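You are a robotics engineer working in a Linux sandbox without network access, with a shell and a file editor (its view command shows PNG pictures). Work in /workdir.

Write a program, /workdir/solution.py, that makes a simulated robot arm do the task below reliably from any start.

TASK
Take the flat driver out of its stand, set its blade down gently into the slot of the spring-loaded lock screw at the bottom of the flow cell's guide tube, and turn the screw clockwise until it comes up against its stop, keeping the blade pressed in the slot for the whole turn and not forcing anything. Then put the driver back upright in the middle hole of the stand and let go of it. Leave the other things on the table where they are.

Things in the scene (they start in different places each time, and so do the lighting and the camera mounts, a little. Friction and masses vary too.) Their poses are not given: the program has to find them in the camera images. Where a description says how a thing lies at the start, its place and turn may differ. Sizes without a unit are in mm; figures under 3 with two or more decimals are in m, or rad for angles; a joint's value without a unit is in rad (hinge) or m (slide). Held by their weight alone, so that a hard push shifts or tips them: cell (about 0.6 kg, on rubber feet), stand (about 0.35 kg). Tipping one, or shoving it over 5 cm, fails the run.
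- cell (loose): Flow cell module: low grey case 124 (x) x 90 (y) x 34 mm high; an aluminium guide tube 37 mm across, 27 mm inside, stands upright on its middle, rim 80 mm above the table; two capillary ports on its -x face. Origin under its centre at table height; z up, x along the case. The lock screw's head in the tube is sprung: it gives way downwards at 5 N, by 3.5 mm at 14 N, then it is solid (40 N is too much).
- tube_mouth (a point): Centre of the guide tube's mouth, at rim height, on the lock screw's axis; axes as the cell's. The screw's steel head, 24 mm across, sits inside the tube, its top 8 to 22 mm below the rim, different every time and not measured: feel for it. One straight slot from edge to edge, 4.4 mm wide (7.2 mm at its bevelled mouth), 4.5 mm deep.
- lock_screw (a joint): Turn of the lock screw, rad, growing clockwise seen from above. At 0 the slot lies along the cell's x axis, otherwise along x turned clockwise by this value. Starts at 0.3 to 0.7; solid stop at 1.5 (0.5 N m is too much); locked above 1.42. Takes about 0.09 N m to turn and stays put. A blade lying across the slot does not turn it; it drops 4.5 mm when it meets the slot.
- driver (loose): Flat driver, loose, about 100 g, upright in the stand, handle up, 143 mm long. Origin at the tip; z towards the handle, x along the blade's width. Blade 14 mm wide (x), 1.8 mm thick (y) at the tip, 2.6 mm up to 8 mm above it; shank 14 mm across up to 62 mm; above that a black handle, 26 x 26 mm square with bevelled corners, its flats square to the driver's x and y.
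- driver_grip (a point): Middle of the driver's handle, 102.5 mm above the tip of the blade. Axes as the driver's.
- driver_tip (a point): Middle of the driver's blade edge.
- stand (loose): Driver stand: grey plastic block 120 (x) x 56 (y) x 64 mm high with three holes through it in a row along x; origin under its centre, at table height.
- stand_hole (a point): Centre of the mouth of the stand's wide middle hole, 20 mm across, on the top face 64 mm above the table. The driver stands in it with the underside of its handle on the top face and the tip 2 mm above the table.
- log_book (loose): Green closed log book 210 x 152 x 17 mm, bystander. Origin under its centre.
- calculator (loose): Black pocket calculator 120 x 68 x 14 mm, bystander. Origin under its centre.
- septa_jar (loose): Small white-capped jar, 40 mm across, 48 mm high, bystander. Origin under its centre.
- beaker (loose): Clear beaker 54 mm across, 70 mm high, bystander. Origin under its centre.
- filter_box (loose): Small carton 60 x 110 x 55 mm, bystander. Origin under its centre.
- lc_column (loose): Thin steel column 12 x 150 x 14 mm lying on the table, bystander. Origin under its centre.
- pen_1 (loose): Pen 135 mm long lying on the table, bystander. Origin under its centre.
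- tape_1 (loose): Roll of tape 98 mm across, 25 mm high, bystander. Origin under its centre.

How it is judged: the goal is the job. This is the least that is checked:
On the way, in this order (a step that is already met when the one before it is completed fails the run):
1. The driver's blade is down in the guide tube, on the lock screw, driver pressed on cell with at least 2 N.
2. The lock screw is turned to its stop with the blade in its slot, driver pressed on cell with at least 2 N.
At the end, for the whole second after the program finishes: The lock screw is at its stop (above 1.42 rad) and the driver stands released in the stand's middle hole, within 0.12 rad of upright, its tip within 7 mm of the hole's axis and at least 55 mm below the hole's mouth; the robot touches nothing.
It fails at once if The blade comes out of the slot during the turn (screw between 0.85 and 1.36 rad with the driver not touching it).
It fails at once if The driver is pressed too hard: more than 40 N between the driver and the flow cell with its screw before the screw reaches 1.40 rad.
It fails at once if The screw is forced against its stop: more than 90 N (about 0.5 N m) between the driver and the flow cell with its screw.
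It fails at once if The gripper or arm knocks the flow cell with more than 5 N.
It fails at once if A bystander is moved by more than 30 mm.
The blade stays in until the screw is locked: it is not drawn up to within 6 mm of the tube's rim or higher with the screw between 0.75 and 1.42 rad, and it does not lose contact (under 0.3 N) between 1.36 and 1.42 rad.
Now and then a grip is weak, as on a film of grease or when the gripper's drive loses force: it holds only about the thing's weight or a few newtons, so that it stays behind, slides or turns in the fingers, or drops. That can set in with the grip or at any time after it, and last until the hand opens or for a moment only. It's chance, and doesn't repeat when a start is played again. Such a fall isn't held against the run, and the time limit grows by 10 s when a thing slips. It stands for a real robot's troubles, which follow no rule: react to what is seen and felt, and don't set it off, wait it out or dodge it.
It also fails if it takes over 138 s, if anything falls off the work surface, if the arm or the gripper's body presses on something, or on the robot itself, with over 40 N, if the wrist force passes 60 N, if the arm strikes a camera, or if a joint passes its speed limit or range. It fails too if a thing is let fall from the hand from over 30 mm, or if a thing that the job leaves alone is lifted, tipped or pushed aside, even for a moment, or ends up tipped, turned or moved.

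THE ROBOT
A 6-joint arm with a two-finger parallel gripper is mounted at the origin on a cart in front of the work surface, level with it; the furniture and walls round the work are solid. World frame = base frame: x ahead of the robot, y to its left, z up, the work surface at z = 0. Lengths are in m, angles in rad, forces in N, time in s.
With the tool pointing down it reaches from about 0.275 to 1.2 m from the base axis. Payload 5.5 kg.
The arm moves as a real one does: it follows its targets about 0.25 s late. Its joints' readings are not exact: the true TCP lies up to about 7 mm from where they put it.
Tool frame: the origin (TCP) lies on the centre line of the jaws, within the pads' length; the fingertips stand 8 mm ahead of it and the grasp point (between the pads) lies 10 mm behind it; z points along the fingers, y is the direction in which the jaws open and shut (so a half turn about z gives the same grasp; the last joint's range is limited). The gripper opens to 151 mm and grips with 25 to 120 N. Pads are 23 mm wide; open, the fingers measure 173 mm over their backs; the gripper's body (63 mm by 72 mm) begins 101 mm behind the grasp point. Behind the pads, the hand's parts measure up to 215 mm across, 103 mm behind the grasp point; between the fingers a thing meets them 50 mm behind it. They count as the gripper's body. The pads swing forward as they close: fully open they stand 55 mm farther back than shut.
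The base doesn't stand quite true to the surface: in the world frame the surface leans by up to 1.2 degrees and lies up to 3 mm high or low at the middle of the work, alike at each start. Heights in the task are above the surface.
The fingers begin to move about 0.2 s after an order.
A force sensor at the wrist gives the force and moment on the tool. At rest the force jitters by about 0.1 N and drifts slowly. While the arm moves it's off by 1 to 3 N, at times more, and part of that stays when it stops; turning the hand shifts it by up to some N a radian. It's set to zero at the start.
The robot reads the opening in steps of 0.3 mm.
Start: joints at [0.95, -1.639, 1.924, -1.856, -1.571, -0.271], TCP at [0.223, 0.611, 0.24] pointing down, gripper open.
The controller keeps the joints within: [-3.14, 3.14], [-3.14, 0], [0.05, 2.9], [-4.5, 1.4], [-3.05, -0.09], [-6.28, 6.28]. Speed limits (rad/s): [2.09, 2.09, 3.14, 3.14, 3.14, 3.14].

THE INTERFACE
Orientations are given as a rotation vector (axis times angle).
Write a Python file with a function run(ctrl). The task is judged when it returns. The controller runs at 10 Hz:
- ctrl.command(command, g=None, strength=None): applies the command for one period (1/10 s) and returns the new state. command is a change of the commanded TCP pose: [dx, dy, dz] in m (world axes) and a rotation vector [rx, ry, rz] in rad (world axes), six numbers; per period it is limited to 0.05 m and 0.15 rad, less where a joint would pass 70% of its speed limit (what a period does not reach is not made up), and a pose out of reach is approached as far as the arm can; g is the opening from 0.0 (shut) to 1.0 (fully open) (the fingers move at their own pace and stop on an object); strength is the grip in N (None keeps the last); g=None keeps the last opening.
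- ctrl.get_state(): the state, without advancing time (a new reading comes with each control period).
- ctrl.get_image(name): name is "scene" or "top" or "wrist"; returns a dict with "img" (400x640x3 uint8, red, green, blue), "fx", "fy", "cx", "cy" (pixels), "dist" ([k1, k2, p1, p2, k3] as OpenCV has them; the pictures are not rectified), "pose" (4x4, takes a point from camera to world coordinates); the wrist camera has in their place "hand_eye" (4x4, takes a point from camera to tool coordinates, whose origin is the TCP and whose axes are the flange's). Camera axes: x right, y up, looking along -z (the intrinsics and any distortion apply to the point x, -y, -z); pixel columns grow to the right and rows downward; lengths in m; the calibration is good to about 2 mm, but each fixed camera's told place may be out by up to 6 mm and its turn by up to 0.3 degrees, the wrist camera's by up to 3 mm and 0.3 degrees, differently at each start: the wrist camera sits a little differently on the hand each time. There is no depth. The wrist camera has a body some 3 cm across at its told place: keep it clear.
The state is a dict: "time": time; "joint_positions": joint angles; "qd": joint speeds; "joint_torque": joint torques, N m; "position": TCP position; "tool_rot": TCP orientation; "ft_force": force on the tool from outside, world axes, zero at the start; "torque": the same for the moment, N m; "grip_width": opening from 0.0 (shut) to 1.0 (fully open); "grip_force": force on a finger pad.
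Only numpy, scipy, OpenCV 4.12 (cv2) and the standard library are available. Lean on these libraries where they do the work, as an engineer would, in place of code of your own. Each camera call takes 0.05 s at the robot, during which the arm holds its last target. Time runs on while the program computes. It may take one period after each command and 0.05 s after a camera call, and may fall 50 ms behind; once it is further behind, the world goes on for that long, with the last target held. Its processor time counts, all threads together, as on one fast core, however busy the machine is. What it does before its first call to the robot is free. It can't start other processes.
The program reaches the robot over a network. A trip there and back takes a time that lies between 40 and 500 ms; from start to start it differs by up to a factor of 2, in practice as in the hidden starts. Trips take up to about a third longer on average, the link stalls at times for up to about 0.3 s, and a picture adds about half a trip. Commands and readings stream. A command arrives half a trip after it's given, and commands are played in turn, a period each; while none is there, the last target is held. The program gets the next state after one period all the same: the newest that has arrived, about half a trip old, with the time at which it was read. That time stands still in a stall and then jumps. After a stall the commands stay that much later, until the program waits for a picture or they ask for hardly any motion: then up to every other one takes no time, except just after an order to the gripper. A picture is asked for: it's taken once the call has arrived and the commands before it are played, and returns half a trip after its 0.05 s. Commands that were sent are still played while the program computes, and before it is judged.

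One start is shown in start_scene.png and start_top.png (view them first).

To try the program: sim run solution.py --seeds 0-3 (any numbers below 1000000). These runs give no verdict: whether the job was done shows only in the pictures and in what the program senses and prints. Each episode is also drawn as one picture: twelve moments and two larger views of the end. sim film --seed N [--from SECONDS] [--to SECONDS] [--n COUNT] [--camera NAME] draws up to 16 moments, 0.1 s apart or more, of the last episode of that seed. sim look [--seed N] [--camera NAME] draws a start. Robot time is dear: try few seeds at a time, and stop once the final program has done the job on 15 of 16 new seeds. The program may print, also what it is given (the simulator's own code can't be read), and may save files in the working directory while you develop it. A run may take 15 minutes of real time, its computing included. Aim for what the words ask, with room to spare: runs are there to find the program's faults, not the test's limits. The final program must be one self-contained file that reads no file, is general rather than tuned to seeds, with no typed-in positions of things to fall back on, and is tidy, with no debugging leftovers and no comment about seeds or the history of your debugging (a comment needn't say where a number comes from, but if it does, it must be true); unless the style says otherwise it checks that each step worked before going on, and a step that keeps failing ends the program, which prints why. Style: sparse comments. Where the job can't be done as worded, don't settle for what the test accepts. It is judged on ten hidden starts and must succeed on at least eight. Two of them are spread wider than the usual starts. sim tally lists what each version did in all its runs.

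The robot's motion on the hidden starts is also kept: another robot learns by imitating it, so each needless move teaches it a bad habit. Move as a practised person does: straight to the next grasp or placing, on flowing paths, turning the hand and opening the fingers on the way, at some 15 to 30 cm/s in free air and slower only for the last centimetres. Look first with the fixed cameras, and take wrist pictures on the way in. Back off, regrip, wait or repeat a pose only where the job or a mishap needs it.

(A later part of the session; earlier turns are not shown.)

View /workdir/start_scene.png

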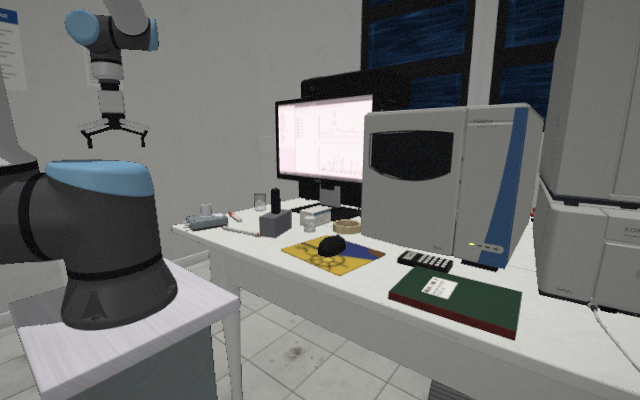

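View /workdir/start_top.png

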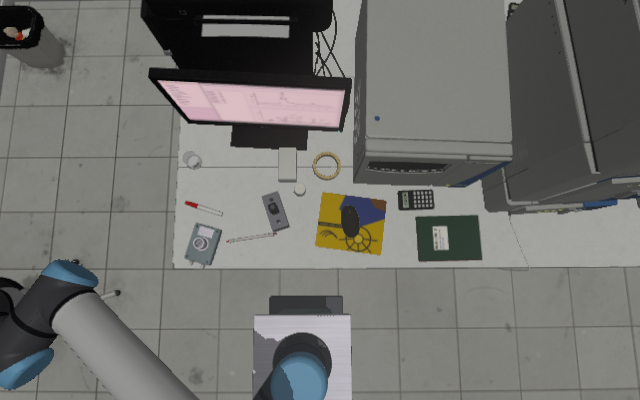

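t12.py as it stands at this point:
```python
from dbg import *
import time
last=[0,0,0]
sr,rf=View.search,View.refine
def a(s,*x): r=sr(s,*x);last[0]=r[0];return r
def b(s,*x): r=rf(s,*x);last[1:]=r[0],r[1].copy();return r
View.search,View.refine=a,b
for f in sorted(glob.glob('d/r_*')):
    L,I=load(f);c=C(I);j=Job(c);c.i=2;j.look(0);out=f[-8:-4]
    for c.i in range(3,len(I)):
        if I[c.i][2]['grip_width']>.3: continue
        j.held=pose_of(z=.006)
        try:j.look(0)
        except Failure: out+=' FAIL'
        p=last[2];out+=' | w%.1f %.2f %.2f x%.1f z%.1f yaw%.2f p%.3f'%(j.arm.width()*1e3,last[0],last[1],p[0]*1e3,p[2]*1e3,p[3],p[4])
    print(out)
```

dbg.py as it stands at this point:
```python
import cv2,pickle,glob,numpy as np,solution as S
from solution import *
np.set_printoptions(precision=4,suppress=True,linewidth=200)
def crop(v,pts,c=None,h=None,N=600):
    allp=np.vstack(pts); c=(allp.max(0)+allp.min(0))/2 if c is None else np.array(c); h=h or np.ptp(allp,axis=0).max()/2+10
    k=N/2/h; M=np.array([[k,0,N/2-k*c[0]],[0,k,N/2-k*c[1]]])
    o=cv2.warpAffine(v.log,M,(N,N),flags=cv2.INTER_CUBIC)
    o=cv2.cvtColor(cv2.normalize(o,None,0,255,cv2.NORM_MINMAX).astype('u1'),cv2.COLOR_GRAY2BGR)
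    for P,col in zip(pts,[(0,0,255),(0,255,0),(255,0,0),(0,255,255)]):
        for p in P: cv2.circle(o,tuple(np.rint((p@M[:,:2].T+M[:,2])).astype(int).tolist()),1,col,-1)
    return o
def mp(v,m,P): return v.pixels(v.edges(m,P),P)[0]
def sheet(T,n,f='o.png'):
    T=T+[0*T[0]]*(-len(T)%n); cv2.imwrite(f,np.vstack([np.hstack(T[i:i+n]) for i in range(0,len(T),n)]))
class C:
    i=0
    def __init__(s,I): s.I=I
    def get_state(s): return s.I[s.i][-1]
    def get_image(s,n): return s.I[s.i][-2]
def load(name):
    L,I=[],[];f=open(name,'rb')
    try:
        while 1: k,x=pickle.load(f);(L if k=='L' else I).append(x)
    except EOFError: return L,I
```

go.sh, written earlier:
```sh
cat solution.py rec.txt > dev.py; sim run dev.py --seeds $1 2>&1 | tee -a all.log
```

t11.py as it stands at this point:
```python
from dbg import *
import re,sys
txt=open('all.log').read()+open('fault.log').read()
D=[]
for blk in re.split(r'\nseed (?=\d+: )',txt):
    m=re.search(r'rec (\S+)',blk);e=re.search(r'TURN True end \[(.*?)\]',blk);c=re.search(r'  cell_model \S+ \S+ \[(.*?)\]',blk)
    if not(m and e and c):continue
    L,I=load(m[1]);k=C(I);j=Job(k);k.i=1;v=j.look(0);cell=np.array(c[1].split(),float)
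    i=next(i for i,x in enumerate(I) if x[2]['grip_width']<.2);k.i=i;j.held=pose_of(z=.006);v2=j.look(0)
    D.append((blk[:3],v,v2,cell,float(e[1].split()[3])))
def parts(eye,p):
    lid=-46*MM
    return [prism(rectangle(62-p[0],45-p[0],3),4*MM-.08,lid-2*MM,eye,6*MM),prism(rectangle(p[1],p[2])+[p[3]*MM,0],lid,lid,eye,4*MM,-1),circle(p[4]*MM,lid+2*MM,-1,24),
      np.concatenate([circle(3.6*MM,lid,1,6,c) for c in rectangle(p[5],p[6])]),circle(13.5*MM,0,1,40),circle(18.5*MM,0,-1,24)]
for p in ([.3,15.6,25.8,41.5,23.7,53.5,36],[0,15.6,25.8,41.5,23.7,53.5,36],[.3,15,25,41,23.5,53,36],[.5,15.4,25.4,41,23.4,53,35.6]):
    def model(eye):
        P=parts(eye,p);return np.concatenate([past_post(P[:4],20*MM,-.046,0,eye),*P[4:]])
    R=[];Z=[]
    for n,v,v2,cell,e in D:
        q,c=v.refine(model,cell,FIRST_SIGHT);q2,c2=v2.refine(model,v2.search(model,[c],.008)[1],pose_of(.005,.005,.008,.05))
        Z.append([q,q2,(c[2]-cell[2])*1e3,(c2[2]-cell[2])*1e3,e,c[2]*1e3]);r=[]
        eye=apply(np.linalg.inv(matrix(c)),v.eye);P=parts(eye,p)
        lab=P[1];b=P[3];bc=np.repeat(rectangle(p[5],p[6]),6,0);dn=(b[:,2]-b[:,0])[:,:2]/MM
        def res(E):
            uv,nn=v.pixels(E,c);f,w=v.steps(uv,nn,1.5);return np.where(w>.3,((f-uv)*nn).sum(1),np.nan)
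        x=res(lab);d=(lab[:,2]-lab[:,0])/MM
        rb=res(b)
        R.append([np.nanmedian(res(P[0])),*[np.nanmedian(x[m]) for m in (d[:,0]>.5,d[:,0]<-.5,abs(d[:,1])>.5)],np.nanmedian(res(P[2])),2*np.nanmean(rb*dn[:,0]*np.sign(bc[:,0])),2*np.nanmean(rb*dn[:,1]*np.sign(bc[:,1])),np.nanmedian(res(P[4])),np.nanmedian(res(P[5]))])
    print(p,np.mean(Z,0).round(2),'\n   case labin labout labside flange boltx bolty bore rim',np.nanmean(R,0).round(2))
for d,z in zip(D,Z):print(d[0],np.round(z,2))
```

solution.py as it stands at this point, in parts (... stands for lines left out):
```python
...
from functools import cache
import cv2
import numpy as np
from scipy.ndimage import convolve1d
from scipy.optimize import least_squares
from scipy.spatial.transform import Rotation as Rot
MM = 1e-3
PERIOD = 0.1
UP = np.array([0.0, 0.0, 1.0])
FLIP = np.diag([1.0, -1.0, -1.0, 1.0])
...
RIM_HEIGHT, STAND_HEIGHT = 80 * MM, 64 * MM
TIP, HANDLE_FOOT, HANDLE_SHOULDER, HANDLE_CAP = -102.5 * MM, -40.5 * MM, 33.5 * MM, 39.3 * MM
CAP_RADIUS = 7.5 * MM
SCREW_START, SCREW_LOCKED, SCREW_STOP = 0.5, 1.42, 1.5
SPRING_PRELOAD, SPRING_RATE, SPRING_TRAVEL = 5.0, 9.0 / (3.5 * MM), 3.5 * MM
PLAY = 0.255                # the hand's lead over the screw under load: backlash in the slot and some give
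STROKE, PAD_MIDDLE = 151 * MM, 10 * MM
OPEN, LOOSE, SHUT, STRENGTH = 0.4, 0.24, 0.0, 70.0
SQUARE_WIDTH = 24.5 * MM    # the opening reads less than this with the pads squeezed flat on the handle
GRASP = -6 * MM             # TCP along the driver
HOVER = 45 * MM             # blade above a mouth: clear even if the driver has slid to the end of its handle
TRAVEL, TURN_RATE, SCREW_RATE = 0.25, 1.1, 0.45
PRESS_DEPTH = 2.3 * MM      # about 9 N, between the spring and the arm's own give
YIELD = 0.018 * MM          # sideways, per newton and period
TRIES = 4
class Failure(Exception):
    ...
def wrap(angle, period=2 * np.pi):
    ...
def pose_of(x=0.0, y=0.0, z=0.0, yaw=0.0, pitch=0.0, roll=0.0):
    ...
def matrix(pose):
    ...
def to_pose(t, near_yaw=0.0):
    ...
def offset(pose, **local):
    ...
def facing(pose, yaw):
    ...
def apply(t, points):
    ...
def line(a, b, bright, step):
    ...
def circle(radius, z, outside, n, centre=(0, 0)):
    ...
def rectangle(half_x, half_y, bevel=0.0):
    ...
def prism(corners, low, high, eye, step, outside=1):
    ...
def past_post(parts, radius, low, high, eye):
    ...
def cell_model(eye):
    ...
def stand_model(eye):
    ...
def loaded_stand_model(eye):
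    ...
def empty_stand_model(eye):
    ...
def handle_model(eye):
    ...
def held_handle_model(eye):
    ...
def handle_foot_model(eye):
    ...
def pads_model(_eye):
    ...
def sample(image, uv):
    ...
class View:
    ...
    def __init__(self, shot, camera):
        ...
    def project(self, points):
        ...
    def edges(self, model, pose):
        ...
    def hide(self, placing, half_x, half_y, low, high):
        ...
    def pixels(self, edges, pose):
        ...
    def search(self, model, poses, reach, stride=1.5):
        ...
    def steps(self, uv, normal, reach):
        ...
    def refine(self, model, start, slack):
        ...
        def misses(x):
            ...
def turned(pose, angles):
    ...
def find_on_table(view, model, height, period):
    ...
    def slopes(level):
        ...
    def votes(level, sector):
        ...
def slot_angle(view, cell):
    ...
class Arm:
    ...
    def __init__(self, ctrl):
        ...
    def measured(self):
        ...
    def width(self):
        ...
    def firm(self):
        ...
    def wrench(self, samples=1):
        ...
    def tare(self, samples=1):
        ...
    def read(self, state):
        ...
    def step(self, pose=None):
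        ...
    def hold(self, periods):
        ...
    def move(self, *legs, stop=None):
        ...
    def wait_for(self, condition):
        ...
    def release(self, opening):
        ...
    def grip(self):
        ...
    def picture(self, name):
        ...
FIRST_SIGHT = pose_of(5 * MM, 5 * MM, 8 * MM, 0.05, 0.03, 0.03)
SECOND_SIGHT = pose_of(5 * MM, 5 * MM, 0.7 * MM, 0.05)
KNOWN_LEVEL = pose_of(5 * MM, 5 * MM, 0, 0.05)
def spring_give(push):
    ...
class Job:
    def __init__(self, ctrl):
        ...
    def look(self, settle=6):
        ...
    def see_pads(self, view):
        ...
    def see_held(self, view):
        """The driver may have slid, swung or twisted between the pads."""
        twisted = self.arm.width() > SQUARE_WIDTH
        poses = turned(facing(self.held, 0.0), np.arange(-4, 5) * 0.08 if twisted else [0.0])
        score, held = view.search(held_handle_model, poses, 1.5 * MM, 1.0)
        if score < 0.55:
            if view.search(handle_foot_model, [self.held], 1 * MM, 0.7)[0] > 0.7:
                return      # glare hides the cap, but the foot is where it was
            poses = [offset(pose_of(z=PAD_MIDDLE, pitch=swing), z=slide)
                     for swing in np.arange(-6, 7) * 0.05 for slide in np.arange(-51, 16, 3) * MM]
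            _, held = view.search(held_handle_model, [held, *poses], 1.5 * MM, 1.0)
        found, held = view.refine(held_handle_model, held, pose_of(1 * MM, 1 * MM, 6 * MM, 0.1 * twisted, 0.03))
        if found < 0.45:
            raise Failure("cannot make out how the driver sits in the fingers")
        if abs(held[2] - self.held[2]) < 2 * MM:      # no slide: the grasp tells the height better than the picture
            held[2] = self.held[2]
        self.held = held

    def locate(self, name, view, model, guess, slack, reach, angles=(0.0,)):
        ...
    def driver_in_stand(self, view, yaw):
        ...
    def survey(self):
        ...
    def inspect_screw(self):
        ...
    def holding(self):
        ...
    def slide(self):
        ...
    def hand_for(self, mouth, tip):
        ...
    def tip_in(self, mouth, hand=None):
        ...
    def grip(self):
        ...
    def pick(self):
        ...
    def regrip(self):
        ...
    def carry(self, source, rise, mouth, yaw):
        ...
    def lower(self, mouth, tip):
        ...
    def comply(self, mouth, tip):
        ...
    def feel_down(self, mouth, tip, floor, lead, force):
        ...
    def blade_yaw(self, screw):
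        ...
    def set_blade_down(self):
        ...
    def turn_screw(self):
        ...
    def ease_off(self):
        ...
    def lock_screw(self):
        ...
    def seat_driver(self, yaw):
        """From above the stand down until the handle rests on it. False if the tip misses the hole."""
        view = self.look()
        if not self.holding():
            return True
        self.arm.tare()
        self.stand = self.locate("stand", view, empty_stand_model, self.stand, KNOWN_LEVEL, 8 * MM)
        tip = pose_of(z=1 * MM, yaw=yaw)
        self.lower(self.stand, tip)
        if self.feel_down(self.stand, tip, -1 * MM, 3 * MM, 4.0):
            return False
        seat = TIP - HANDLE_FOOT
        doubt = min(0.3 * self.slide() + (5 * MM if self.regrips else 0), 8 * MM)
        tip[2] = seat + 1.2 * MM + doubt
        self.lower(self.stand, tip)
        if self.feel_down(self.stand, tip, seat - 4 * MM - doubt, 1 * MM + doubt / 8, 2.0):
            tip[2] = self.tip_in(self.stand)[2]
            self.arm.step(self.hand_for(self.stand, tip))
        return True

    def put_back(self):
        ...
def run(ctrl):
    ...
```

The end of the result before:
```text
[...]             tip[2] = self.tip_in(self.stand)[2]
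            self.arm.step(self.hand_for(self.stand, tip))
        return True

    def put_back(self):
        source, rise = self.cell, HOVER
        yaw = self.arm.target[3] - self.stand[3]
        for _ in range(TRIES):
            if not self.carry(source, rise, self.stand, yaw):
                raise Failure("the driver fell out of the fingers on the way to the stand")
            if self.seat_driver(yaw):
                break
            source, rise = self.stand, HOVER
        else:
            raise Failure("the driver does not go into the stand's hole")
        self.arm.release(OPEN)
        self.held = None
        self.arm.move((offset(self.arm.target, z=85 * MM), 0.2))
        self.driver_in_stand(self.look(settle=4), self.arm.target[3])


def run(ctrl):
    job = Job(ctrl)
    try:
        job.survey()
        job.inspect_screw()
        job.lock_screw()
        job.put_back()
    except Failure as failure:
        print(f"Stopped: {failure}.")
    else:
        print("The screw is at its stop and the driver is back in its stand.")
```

```bash
cd /workdir; python3 - <<'E'
s=open('solution.py').read()
def rep(a,b):
    global s
    assert a in s,a
    s=s.replace(a,b)
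g='''            if view.search(handle_foot_model, [self.held], 1 * MM, 0.7)[0] > 0.7:
                return      # glare hides the cap, but the foot is where it was
'''
rep(g,'')
rep('''        if found < 0.45:
            raise Failure("cannot make''','''        if found < 0.65 and view.search(handle_foot_model, [self.held], 0.0)[0] > 0.7:
            return      # glare hides the cap, but the foot is where it was
        if found < 0.45:
            raise Failure("cannot make''')
rep("doubt = min(0.3 * self.slide() + (5 * MM if self.regrips else 0), 8 * MM)","doubt = 6 * MM if self.regrips or self.slide() > 1 * MM else 0.0")
open('solution.py','w').write(s)
E
python3 t12.py | grep -E '8ea1|5e36|6f6e'; md5sum solution.py; bash go.sh 1000-1007 > last.log; grep -v pads_model last.log
```

```text
8ea1 | w24.0 0.85 0.95 x-1.1 z6.3 yaw0.00 p-0.005 | w24.0 0.85 0.60 x-0.9 z7.4 yaw0.00 p-0.012
5e36 | w22.6 0.84 0.87 x-1.4 z-26.6 yaw0.00 p-0.002
6f6e | w23.7 0.84 0.96 x-1.7 z-5.1 yaw0.00 p-0.002 FAIL | w26.3 -0.08 0.29 x5.8 z-20.0 yaw0.01 p-0.210
9e9397c60496806f69cdd0b4f2930828  solution.py
seed 1000: ran (36.6 s, 0.54 s of it while the program computed)
  peaks (forces smoothed over 0.04 s; joint_speed as a share of its limit): {'wrist_N': 9.22, 'joint_speed': 0.46}
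  printed:
    rec /workdir/d/r_1799224020_2dc4.pkl
      cell_model 0.68 0.90 [0.5316 0.2975 0.0827 6.0155 0.0004 0.0218]
      screw 0.54
      stand_model 0.78 0.93 [ 0.4992  0.0703  0.0646  0.2544 -0.0113  0.0214]
      handle_model 0.85 1.00 [ 0.5007  0.0701  0.1051  3.6878  0.0171 -0.0171]
      held_handle_model 0.85 0.94 [-0.0012 -0.0005  0.0052  0.     -0.0079  0.    ]
      cell_model 0.70 0.90 [0.5286 0.2998 0.0831 6.0138 0.0004 0.0218]
      TURN True end [ 23.93   1.69   0.27 -21.87   1.55   1.64   8.48   0.14  24.03  70.99] lat 3.3 engaged at 0.48 push 8.0..10.0 drag 0.08 minF 70
      held_handle_model 0.83 0.91 [-0.0012 -0.0005  0.0052  0.     -0.0066  0.    ]
      empty_stand_model 0.77 0.93 [ 0.5014  0.072   0.0646  0.2548 -0.0113  0.0214]
      seat True [ 0.1 -0.3  0.6]
      handle_model 0.86 0.98 [ 0.5012  0.0718  0.1051  1.3394 -0.0242  0.0004]
    The screw is at its stop and the driver is back in its stand.
seed 1001: ran (36.99 s, 0.54 s of it while the program computed)
  peaks (forces smoothed over 0.04 s; joint_speed as a share of its limit): {'wrist_N': 11.27, 'joint_speed': 0.42}
  printed:
    rec /workdir/d/r_1799224020_c816.pkl
      cell_model 0.71 0.87 [ 0.528   0.2108  0.0803  0.321  -0.006   0.0148]
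      screw 0.32
      stand_model 0.70 0.88 [ 0.4974  0.0604  0.0644  2.918   0.0054 -0.0159]
      handle_model 0.82 0.96 [ 0.4985  0.0594  0.1049  2.8019  0.0033 -0.0165]
      held_handle_model 0.81 0.91 [-0.0002 -0.0003  0.0064  0.      0.0057  0.    ]
      cell_model 0.58 0.79 [ 0.5256  0.2154  0.0805  0.3233 -0.006   0.0148]
      TURN True end [ 23.81  -0.3   -1.37 -21.57   1.52   1.45   9.12   0.17  24.03  70.95] lat 3.0 engaged at 0.28 push 8.4..9.8 drag 0.11 minF 70
      held_handle_model 0.83 0.91 [-0.0004 -0.0004  0.0061  0.      0.0032  0.    ]
      empty_stand_model 0.76 0.94 [ 0.4976  0.0603  0.0644  2.9183  0.0054 -0.0159]
      seat True [-0.2  0.1  0.5]
      handle_model 0.85 0.96 [ 0.4973  0.0598  0.1049  1.9225 -0.0101 -0.0134]
    The screw is at its stop and the driver is back in its stand.
seed 1002: ran (40.14 s, 0.55 s of it while the program computed)
  peaks (forces smoothed over 0.04 s; joint_speed as a share of its limit): {'wrist_N': 10.77, 'joint_speed': 0.4}
  printed:
    rec /workdir/d/r_1799224020_dc23.pkl
      cell_model 0.68 0.93 [0.5451 0.2392 0.0825 6.031  0.0063 0.0156]
      screw 0.30
      stand_model 0.71 0.96 [ 0.5008  0.063   0.0657  0.1719 -0.0196  0.0221]
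      handle_model 0.87 0.97 [ 0.5021  0.0627  0.1062  3.1752  0.0174 -0.0239]
      held_handle_model 0.85 0.94 [-0.0005 -0.0006  0.0052  0.     -0.0067  0.    ]
      cell_model 0.71 0.94 [0.5442 0.241  0.0827 6.0328 0.0063 0.0156]
      TURN True end [ 26.28   0.29  -0.77 -24.28   1.51   0.62   9.29   0.17  24.03  70.96] lat 2.1 engaged at 0.25 push 8.4..9.9 drag 0.11 minF 70
      held_handle_model 0.83 0.92 [-0.     -0.0004  0.0061  0.      0.0005  0.    ]
      empty_stand_model 0.70 0.86 [ 0.502   0.0636  0.0657  0.1791 -0.0196  0.0221]
      seat True [-0.  -0.2  0.6]
      handle_model 0.84 0.79 [ 0.5017  0.0636  0.1062  1.3649 -0.0276 -0.0104]
    The screw is at its stop and the driver is back in its stand.
seed 1003: ran (36.88 s, 0.53 s of it while the program computed)
  peaks (forces smoothed over 0.04 s; joint_speed as a share of its limit): {'wrist_N': 10.42, 'joint_speed': 0.44}
  printed:
    rec /workdir/d/r_1799224020_322c.pkl
      cell_model 0.59 0.80 [ 0.5273  0.3355  0.0829  0.1448 -0.0027  0.02  ]
      screw 0.60
      stand_model 0.61 0.73 [ 0.4869  0.0587  0.0653  0.1479 -0.0149  0.0101]
      handle_model 0.75 0.88 [ 0.488   0.0583  0.1057  3.5027  0.0167 -0.0065]
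      held_handle_model 0.74 0.87 [-0.0011 -0.0006  0.0056  0.     -0.0029  0.    ]
      cell_model 0.61 0.75 [ 0.5263  0.3365  0.0831  0.1461 -0.0027  0.02  ]
      TURN True end [ 22.78  -0.32  -0.38 -12.69   1.55   0.48   8.87   0.18  24.03  70.84] lat 2.5 engaged at 0.59 push 8.6..9.9 drag 0.12 minF 70
      held_handle_model 0.75 0.92 [-0.0013 -0.0006  0.0049  0.     -0.0066  0.    ]
      empty_stand_model 0.75 0.95 [ 0.4876  0.0605  0.0653  0.1474 -0.0149  0.0101]
      seat True [ 0.  -0.1  0.6]
      handle_model 0.81 0.88 [ 0.4871  0.0596  0.1057  1.7133 -0.0098 -0.0151]
    The screw is at its stop and the driver is back in its stand.
seed 1004: ran (34.85 s, 0.47 s of it while the program computed)
  peaks (forces smoothed over 0.04 s; joint_speed as a share of its limit): {'wrist_N': 9.67, 'joint_speed': 0.45}
  printed:
    rec /workdir/d/r_1799224082_8e85.pkl
      cell_model 0.54 0.88 [ 0.5809  0.3423  0.0847 -0.0238 -0.004   0.0212]
      screw 0.46
      stand_model 0.68 0.88 [ 0.5817  0.1416  0.0669  0.1526 -0.0148  0.0294]
      handle_model 0.85 0.97 [ 0.5827  0.1415  0.1074  3.5134  0.0209 -0.0254]
      held_handle_model 0.82 0.90 [ 0.     -0.0004  0.0063  0.     -0.0008  0.    ]
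      cell_model 0.66 0.74 [ 0.5796  0.3436  0.0849 -0.0218 -0.004   0.0212]
      TURN True end [ 22.31   0.7   -0.37 -17.11   1.53   1.32   9.02   0.17  24.03  71.  ] lat 2.4 engaged at 0.42 push 8.0..9.6 drag 0.10 minF 70
      held_handle_model 0.82 0.90 [-0.0006 -0.0004  0.0052  0.     -0.0087  0.    ]
      empty_stand_model 0.72 0.87 [ 0.5827  0.1414  0.0669  0.1513 -0.0148  0.0294]
      seat True [-0.1 -0.   0.5]
      handle_model 0.84 0.78 [ 0.5819  0.1412  0.1074  1.7065 -0.0299 -0.0138]
    The screw is at its stop and the driver is back in its stand.
seed 1005: ran (38.79 s, 0.53 s of it while the program computed)
  peaks (forces smoothed over 0.04 s; joint_speed as a share of its limit): {'wrist_N': 9.34, 'joint_speed': 0.45}
  printed:
    rec /workdir/d/r_1799224083_1838.pkl
      cell_model 0.47 0.76 [ 0.5122  0.3475  0.084   0.2482 -0.0063  0.0258]
      screw 0.30
      stand_model 0.59 0.82 [ 0.5097  0.1042  0.0652  2.8621 -0.0038 -0.0224]
      handle_model 0.86 0.92 [ 0.5111  0.1034  0.1057  2.8116 -0.0035 -0.0224]
      held_handle_model 0.83 0.96 [-0.0003 -0.0005  0.0069  0.      0.0072  0.    ]
      cell_model 0.56 0.73 [ 0.5096  0.3484  0.0842  0.2516 -0.0063  0.0258]
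      TURN True end [ 24.83   1.04   0.22 -19.19   1.52   0.23   9.02   0.15  24.03  70.94] lat 2.1 engaged at 0.30 push 7.5..10.0 drag 0.10 minF 70
      held_handle_model 0.83 0.94 [-0.0007 -0.0005  0.0063  0.      0.0059  0.    ]
      empty_stand_model 0.58 0.86 [ 0.5103  0.1053  0.0652  2.8647 -0.0038 -0.0224]
      seat True [-0.1  0.1  0.5]
      handle_model 0.77 0.86 [ 0.5095  0.105   0.1057  1.8842 -0.0207 -0.0093]
    The screw is at its stop and the driver is back in its stand.
seed 1006: ran (36.23 s, 0.46 s of it while the program computed)
  peaks (forces smoothed over 0.04 s; joint_speed as a share of its limit): {'wrist_N': 10.98, 'joint_speed': 0.5}
  printed:
    rec /workdir/d/r_1799224084_f522.pkl
      cell_model 0.63 0.83 [ 0.4581  0.3155  0.0833 -0.0312 -0.001   0.0263]
      screw 0.42
      stand_model 0.76 0.95 [ 0.4234  0.0215  0.0635  2.8025 -0.0033 -0.0198]
      handle_model 0.84 0.96 [ 0.4246  0.0205  0.104   2.6885 -0.0054 -0.0194]
      held_handle_model 0.82 0.94 [-0.0013 -0.0007  0.0045  0.     -0.0023  0.    ]
      cell_model 0.69 0.89 [ 0.4553  0.3183  0.0836 -0.0254 -0.001   0.0263]
      TURN True end [ 23.09   1.06  -0.13 -21.42   1.52   0.36   9.32   0.16  24.03  71.01] lat 1.3 engaged at 0.41 push 8.4..9.4 drag 0.10 minF 70
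      held_handle_model 0.72 0.79 [-0.0007 -0.0005  0.006   0.      0.0034  0.    ]
      empty_stand_model 0.72 0.91 [ 0.4243  0.0219  0.0635  2.8012 -0.0033 -0.0198]
      seat True [-0.2  0.1  0.5]
      handle_model 0.85 0.97 [ 0.4238  0.0215  0.104   1.5917 -0.0197 -0.004 ]
    The screw is at its stop and the driver is back in its stand.
seed 1007: ran (36.72 s, 0.56 s of it while the program computed)
  peaks (forces smoothed over 0.04 s; joint_speed as a share of its limit): {'wrist_N': 12.74, 'joint_speed': 0.44}
  printed:
    rec /workdir/d/r_1799224092_a357.pkl
      cell_model 0.63 0.81 [ 0.4769  0.3371  0.0835  0.4394 -0.0085  0.0214]
      screw 0.58
      stand_model 0.68 0.93 [ 0.5882  0.1319  0.0666  2.8475  0.0017 -0.0225]
      handle_model 0.87 0.93 [ 0.5893  0.1312  0.107   3.1364  0.0088 -0.0207]
      held_handle_model 0.84 0.92 [-0.0008 -0.0004  0.0053  0.     -0.0003  0.    ]
      cell_model 0.64 0.80 [ 0.4748  0.3388  0.0839  0.4415 -0.0085  0.0214]
      TURN True end [ 22.43   0.51  -0.18 -11.45   1.52   0.34   8.48   0.14  24.03  70.83] lat 1.9 engaged at 0.55 push 8.0..9.9 drag 0.09 minF 70
      held_handle_model 0.83 0.91 [-0.0004 -0.0005  0.0062  0.     -0.0005  0.    ]
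      empty_stand_model 0.78 0.94 [ 0.5887  0.1323  0.0666  2.849   0.0017 -0.0225]
      seat True [-0.5  0.   0.5]
      handle_model 0.87 1.00 [ 0.5885  0.1313  0.107   2.0373 -0.0146 -0.0171]
    The screw is at its stop and the driver is back in its stand.
seed 1000 drawn, picture: /workdir/pics/film_32_1000.png
seed 1001 drawn, picture: /workdir/pics/film_32_1001.png
seed 1002 drawn, picture: /workdir/pics/film_32_1002.png
seed 1003 drawn, picture: /workdir/pics/film_32_1003.png
seed 1004 drawn, picture: /workdir/pics/film_32_1004.png
seed 1005 drawn, picture: /workdir/pics/film_32_1005.png
seed 1006 drawn, picture: /workdir/pics/film_32_1006.png
seed 1007 drawn, picture: /workdir/pics/film_32_1007.png
8 run
```

```bash
cd /workdir; sim run solution.py --seeds 1008-1015 | tee final.log; cat > t13.py <<'E'
from dbg import *
import re
T=[]
for blk in re.split(r'\nseed (?=\d+: )','\n'+open('last.log').read())[1:]:
    L,I=load(re.search(r'rec (\S+)',blk)[1]);cell=np.array(re.findall(r'  cell_model \S+ \S+ \[(.*?)\]',blk)[1].split(),float)
    c=C(I);j=Job(c);c.i=2;j.look(0);c.i=len(I)-1;v=j.look(0);c.i=2;v0=j.look(0)
    print(blk[:4],'Mz max %.2f'%max(s['torque'][2] for s,_,_ in L),v.project(cell[:3]))
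E
python3 t13.py
python3 - <<'E'
import cv2,glob,re,numpy as np
fs=re.findall(r'picture: (\S+)',open('/workdir/final.log').read())
T=[cv2.resize(cv2.imread(f)[675:],None,fx=.8,fy=.8) for f in fs]
cv2.imwrite('/workdir/o.png',np.vstack([np.hstack(T[i:i+2]) for i in range(0,8,2)]))
E
```

View /workdir/o.png

```text
seed 1008: ran (38.53 s, 0.53 s of it while the program computed)
  peaks (forces smoothed over 0.04 s; joint_speed as a share of its limit): {'wrist_N': 10.07, 'joint_speed': 0.43}
  printed:
    The screw is at its stop and the driver is back in its stand.
seed 1009: ran (34.58 s, 0.51 s of it while the program computed)
  peaks (forces smoothed over 0.04 s; joint_speed as a share of its limit): {'wrist_N': 11.11, 'joint_speed': 0.38}
  printed:
    The screw is at its stop and the driver is back in its stand.
seed 1010: ran (38.06 s, 0.51 s of it while the program computed)
  peaks (forces smoothed over 0.04 s; joint_speed as a share of its limit): {'wrist_N': 9.76, 'joint_speed': 0.44}
  printed:
    The screw is at its stop and the driver is back in its stand.
seed 1011: ran (33.05 s, 0.53 s of it while the program computed)
  peaks (forces smoothed over 0.04 s; joint_speed as a share of its limit): {'wrist_N': 10.36, 'joint_speed': 0.39}
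  printed:
    The screw is at its stop and the driver is back in its stand.
seed 1012: ran (46.88 s, 0.5 s of it while the program computed)
  peaks (forces smoothed over 0.04 s; joint_speed as a share of its limit): {'wrist_N': 23.64, 'joint_speed': 0.42}
  printed:
    The grip has given way: taking it anew.
    The screw is at its stop and the driver is back in its stand.
seed 1013: ran (36.13 s, 0.41 s of it while the program computed)
  peaks (forces smoothed over 0.04 s; joint_speed as a share of its limit): {'wrist_N': 10.74, 'joint_speed': 0.44}
  printed:
    The screw is at its stop and the driver is back in its stand.
seed 1014: ran (34.7 s, 0.51 s of it while the program computed)
  peaks (forces smoothed over 0.04 s; joint_speed as a share of its limit): {'wrist_N': 9.36, 'joint_speed': 0.4}
  printed:
    The screw is at its stop and the driver is back in its stand.
seed 1015: ran (40.56 s, 0.46 s of it while the program computed)
  peaks (forces smoothed over 0.04 s; joint_speed as a share of its limit): {'wrist_N': 11.75, 'joint_speed': 0.44}
  printed:
    The screw is at its stop and the driver is back in its stand.
seed 1008 drawn, picture: /workdir/pics/film_40_1008.png
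seed 1009 drawn, picture: /workdir/pics/film_40_1009.png
seed 1010 drawn, picture: /workdir/pics/film_40_1010.png
seed 1011 drawn, picture: /workdir/pics/film_40_1011.png
seed 1012 drawn, picture: /workdir/pics/film_40_1012.png
seed 1013 drawn, picture: /workdir/pics/film_40_1013.png
seed 1014 drawn, picture: /workdir/pics/film_40_1014.png
seed 1015 drawn, picture: /workdir/pics/film_40_1015.png
8 run
1000 Mz max 0.21 [ 316.7508 -103.0208]
1001 Mz max 0.21 [450.9852  32.1352]
1002 Mz max 0.19 [364.2533 -36.0869]
1003 Mz max 0.20 [ 469.2712 -155.5002]
1004 Mz max 0.20 [355.2932 -63.505 ]
1005 Mz max 0.17 [ 450.0316 -109.3767]
1006 Mz max 0.19 [ 404.8227 -208.721 ]
1007 Mz max 0.21 [ 350.5966 -117.8422]
```

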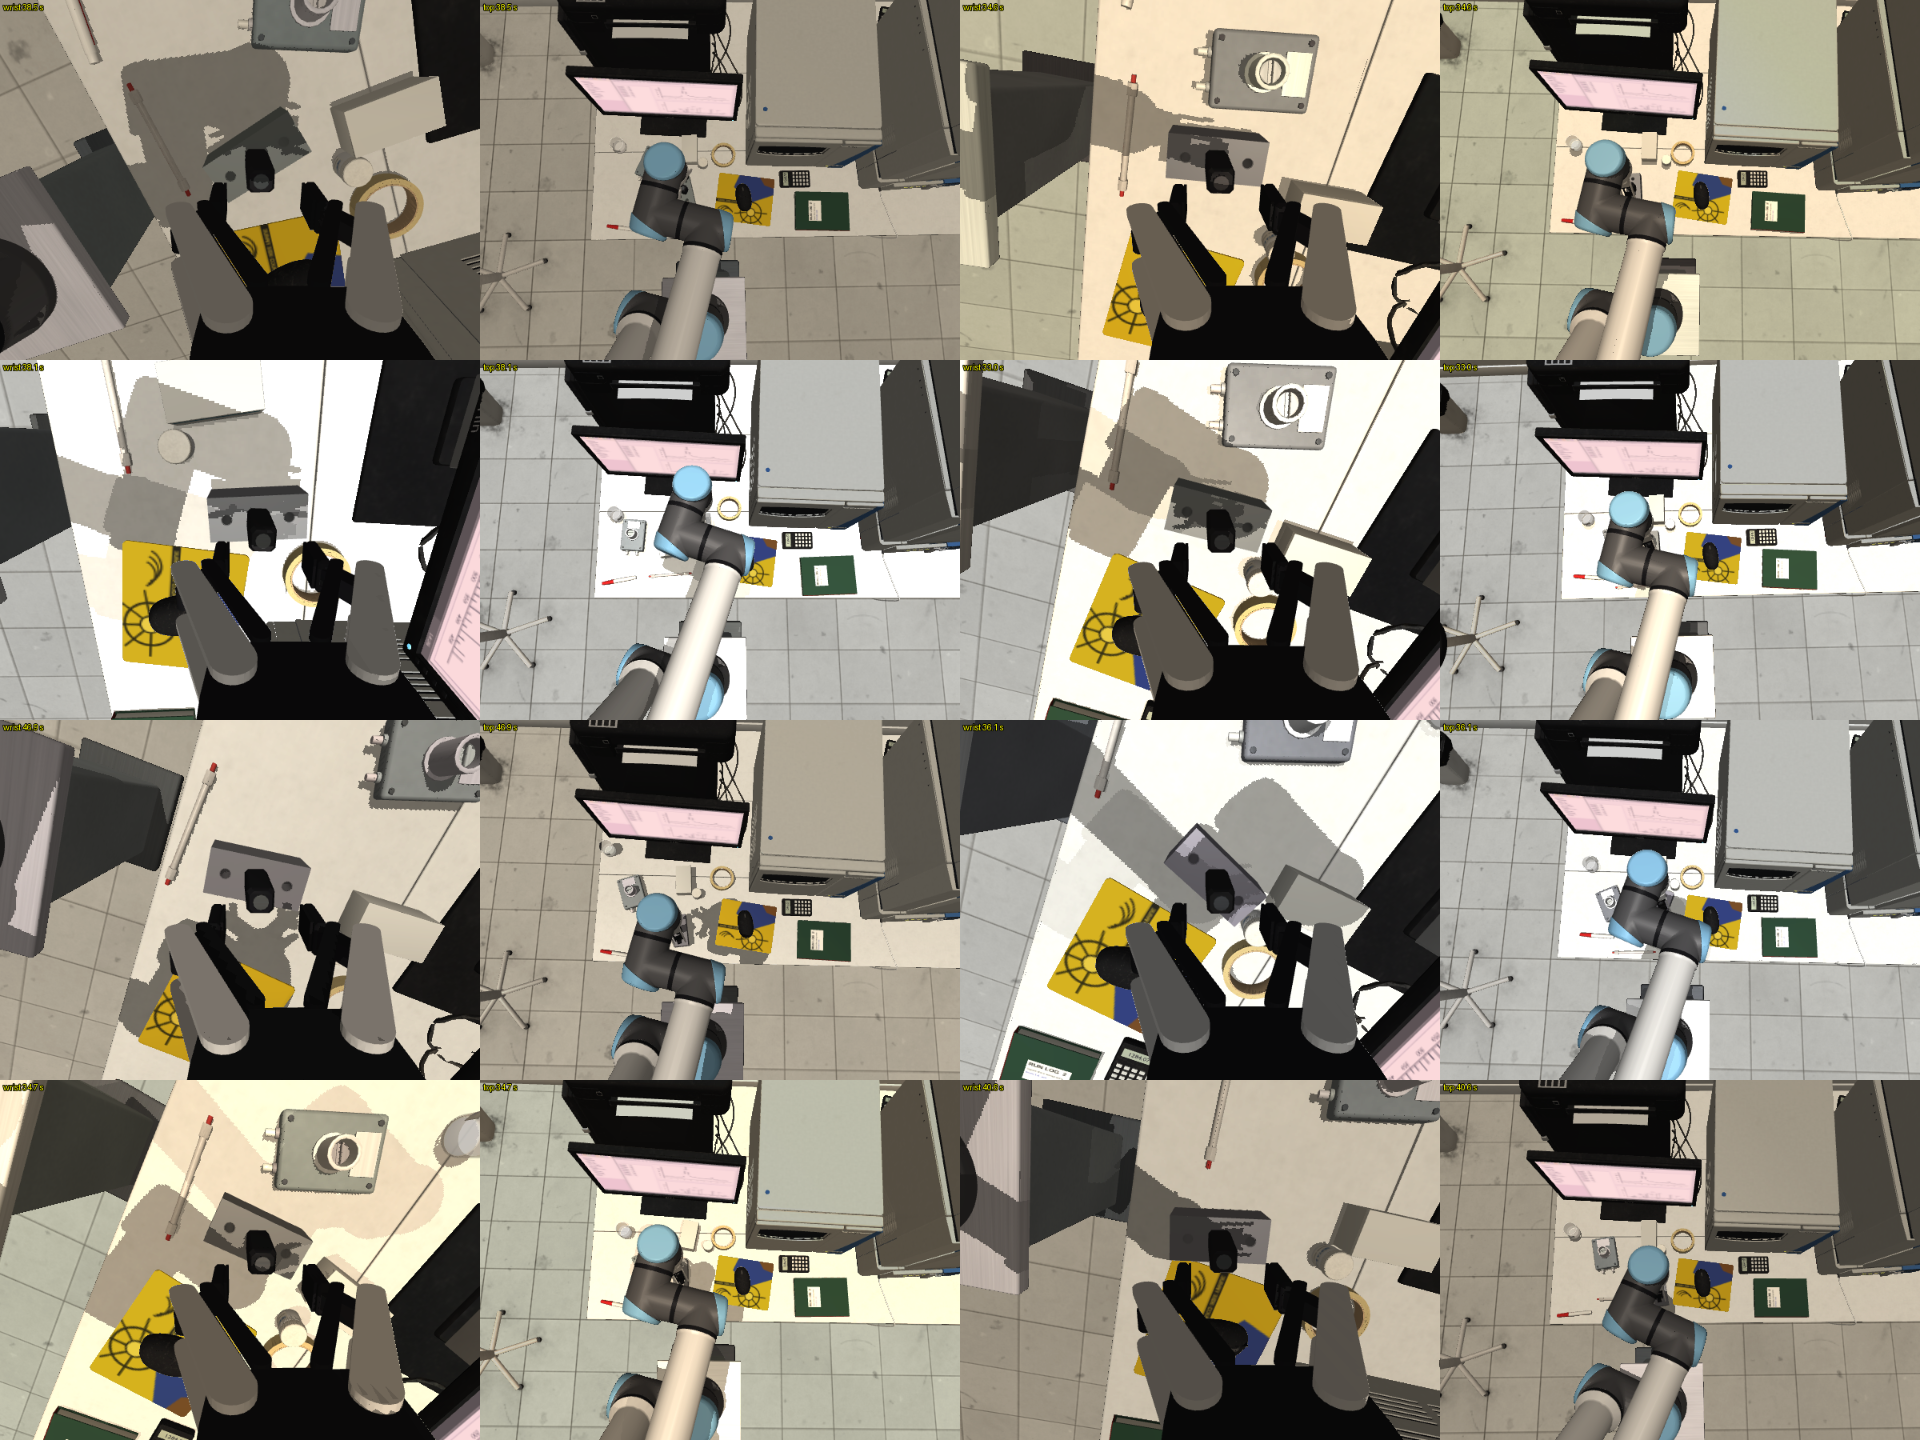

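```bash
cd /workdir; md5sum solution.py; grep -nE 'print|open\(|seed|pickle' solution.py; wc -l solution.py; sim tally | tail -40
```

```text
9e9397c60496806f69cdd0b4f2930828  solution.py
550:        print("The grip has given way: taking it anew.")
681:            print("The blade did not reach the slot: trying again." if self.holding() else "The driver got away.")
729:        print(f"Stopped: {failure}.")
731:        print("The screw is at its stop and the driver is back in its stand.")
731 solution.py
versions 1-3: 4 runs
version 4, dev.py: 1 runs, on seeds 1; peak wrist force 64 N, highest fall 0 mm, largest shift of a thing to be left alone 0 mm
version 5, dev.py: 4 runs, on seeds 1-4; peak wrist force 19 N, highest fall 0 mm, largest shift of a thing to be left alone 0 mm
version 6, dev.py: 6 runs, on seeds 20,25,30,44,70,95; peak wrist force 27 N, highest fall 0 mm, largest shift of a thing to be left alone 0 mm
version 7, fault_AB.py: 1 runs, on seeds 5; peak wrist force 12 N, highest fall 0 mm, largest shift of a thing to be left alone 0 mm
version 8, fault_C.py: 1 runs, on seeds 6; peak wrist force 7 N, highest fall 0 mm, largest shift of a thing to be left alone 0 mm
version 9, fault_E.py: 1 runs, on seeds 7; peak wrist force 20 N, highest fall 0 mm, largest shift of a thing to be left alone 0 mm
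version 10, fault_C.py: 1 runs, on seeds 6; peak wrist force 14 N, highest fall 0 mm, largest shift of a thing to be left alone 0 mm
version 11, fault_B.py: 1 runs, on seeds 8; peak wrist force 9 N, highest fall 0 mm, largest shift of a thing to be left alone 0 mm
version 12, fault_B.py: 2 runs, on seeds 8-9; peak wrist force 16 N, highest fall 0 mm, largest shift of a thing to be left alone 0 mm
version 13, fault_B.py: 2 runs, on seeds 9-10; peak wrist force 17 N, highest fall 0 mm, largest shift of a thing to be left alone 0 mm
version 14, dev.py: 8 runs, on seeds 1000-1007; peak wrist force 13 N, highest fall 0 mm, largest shift of a thing to be left alone 0 mm
version 15, solution.py as it stands: 8 runs, on seeds 1008-1015; peak wrist force 24 N, highest fall 0 mm, largest shift of a thing to be left alone 0 mm
```

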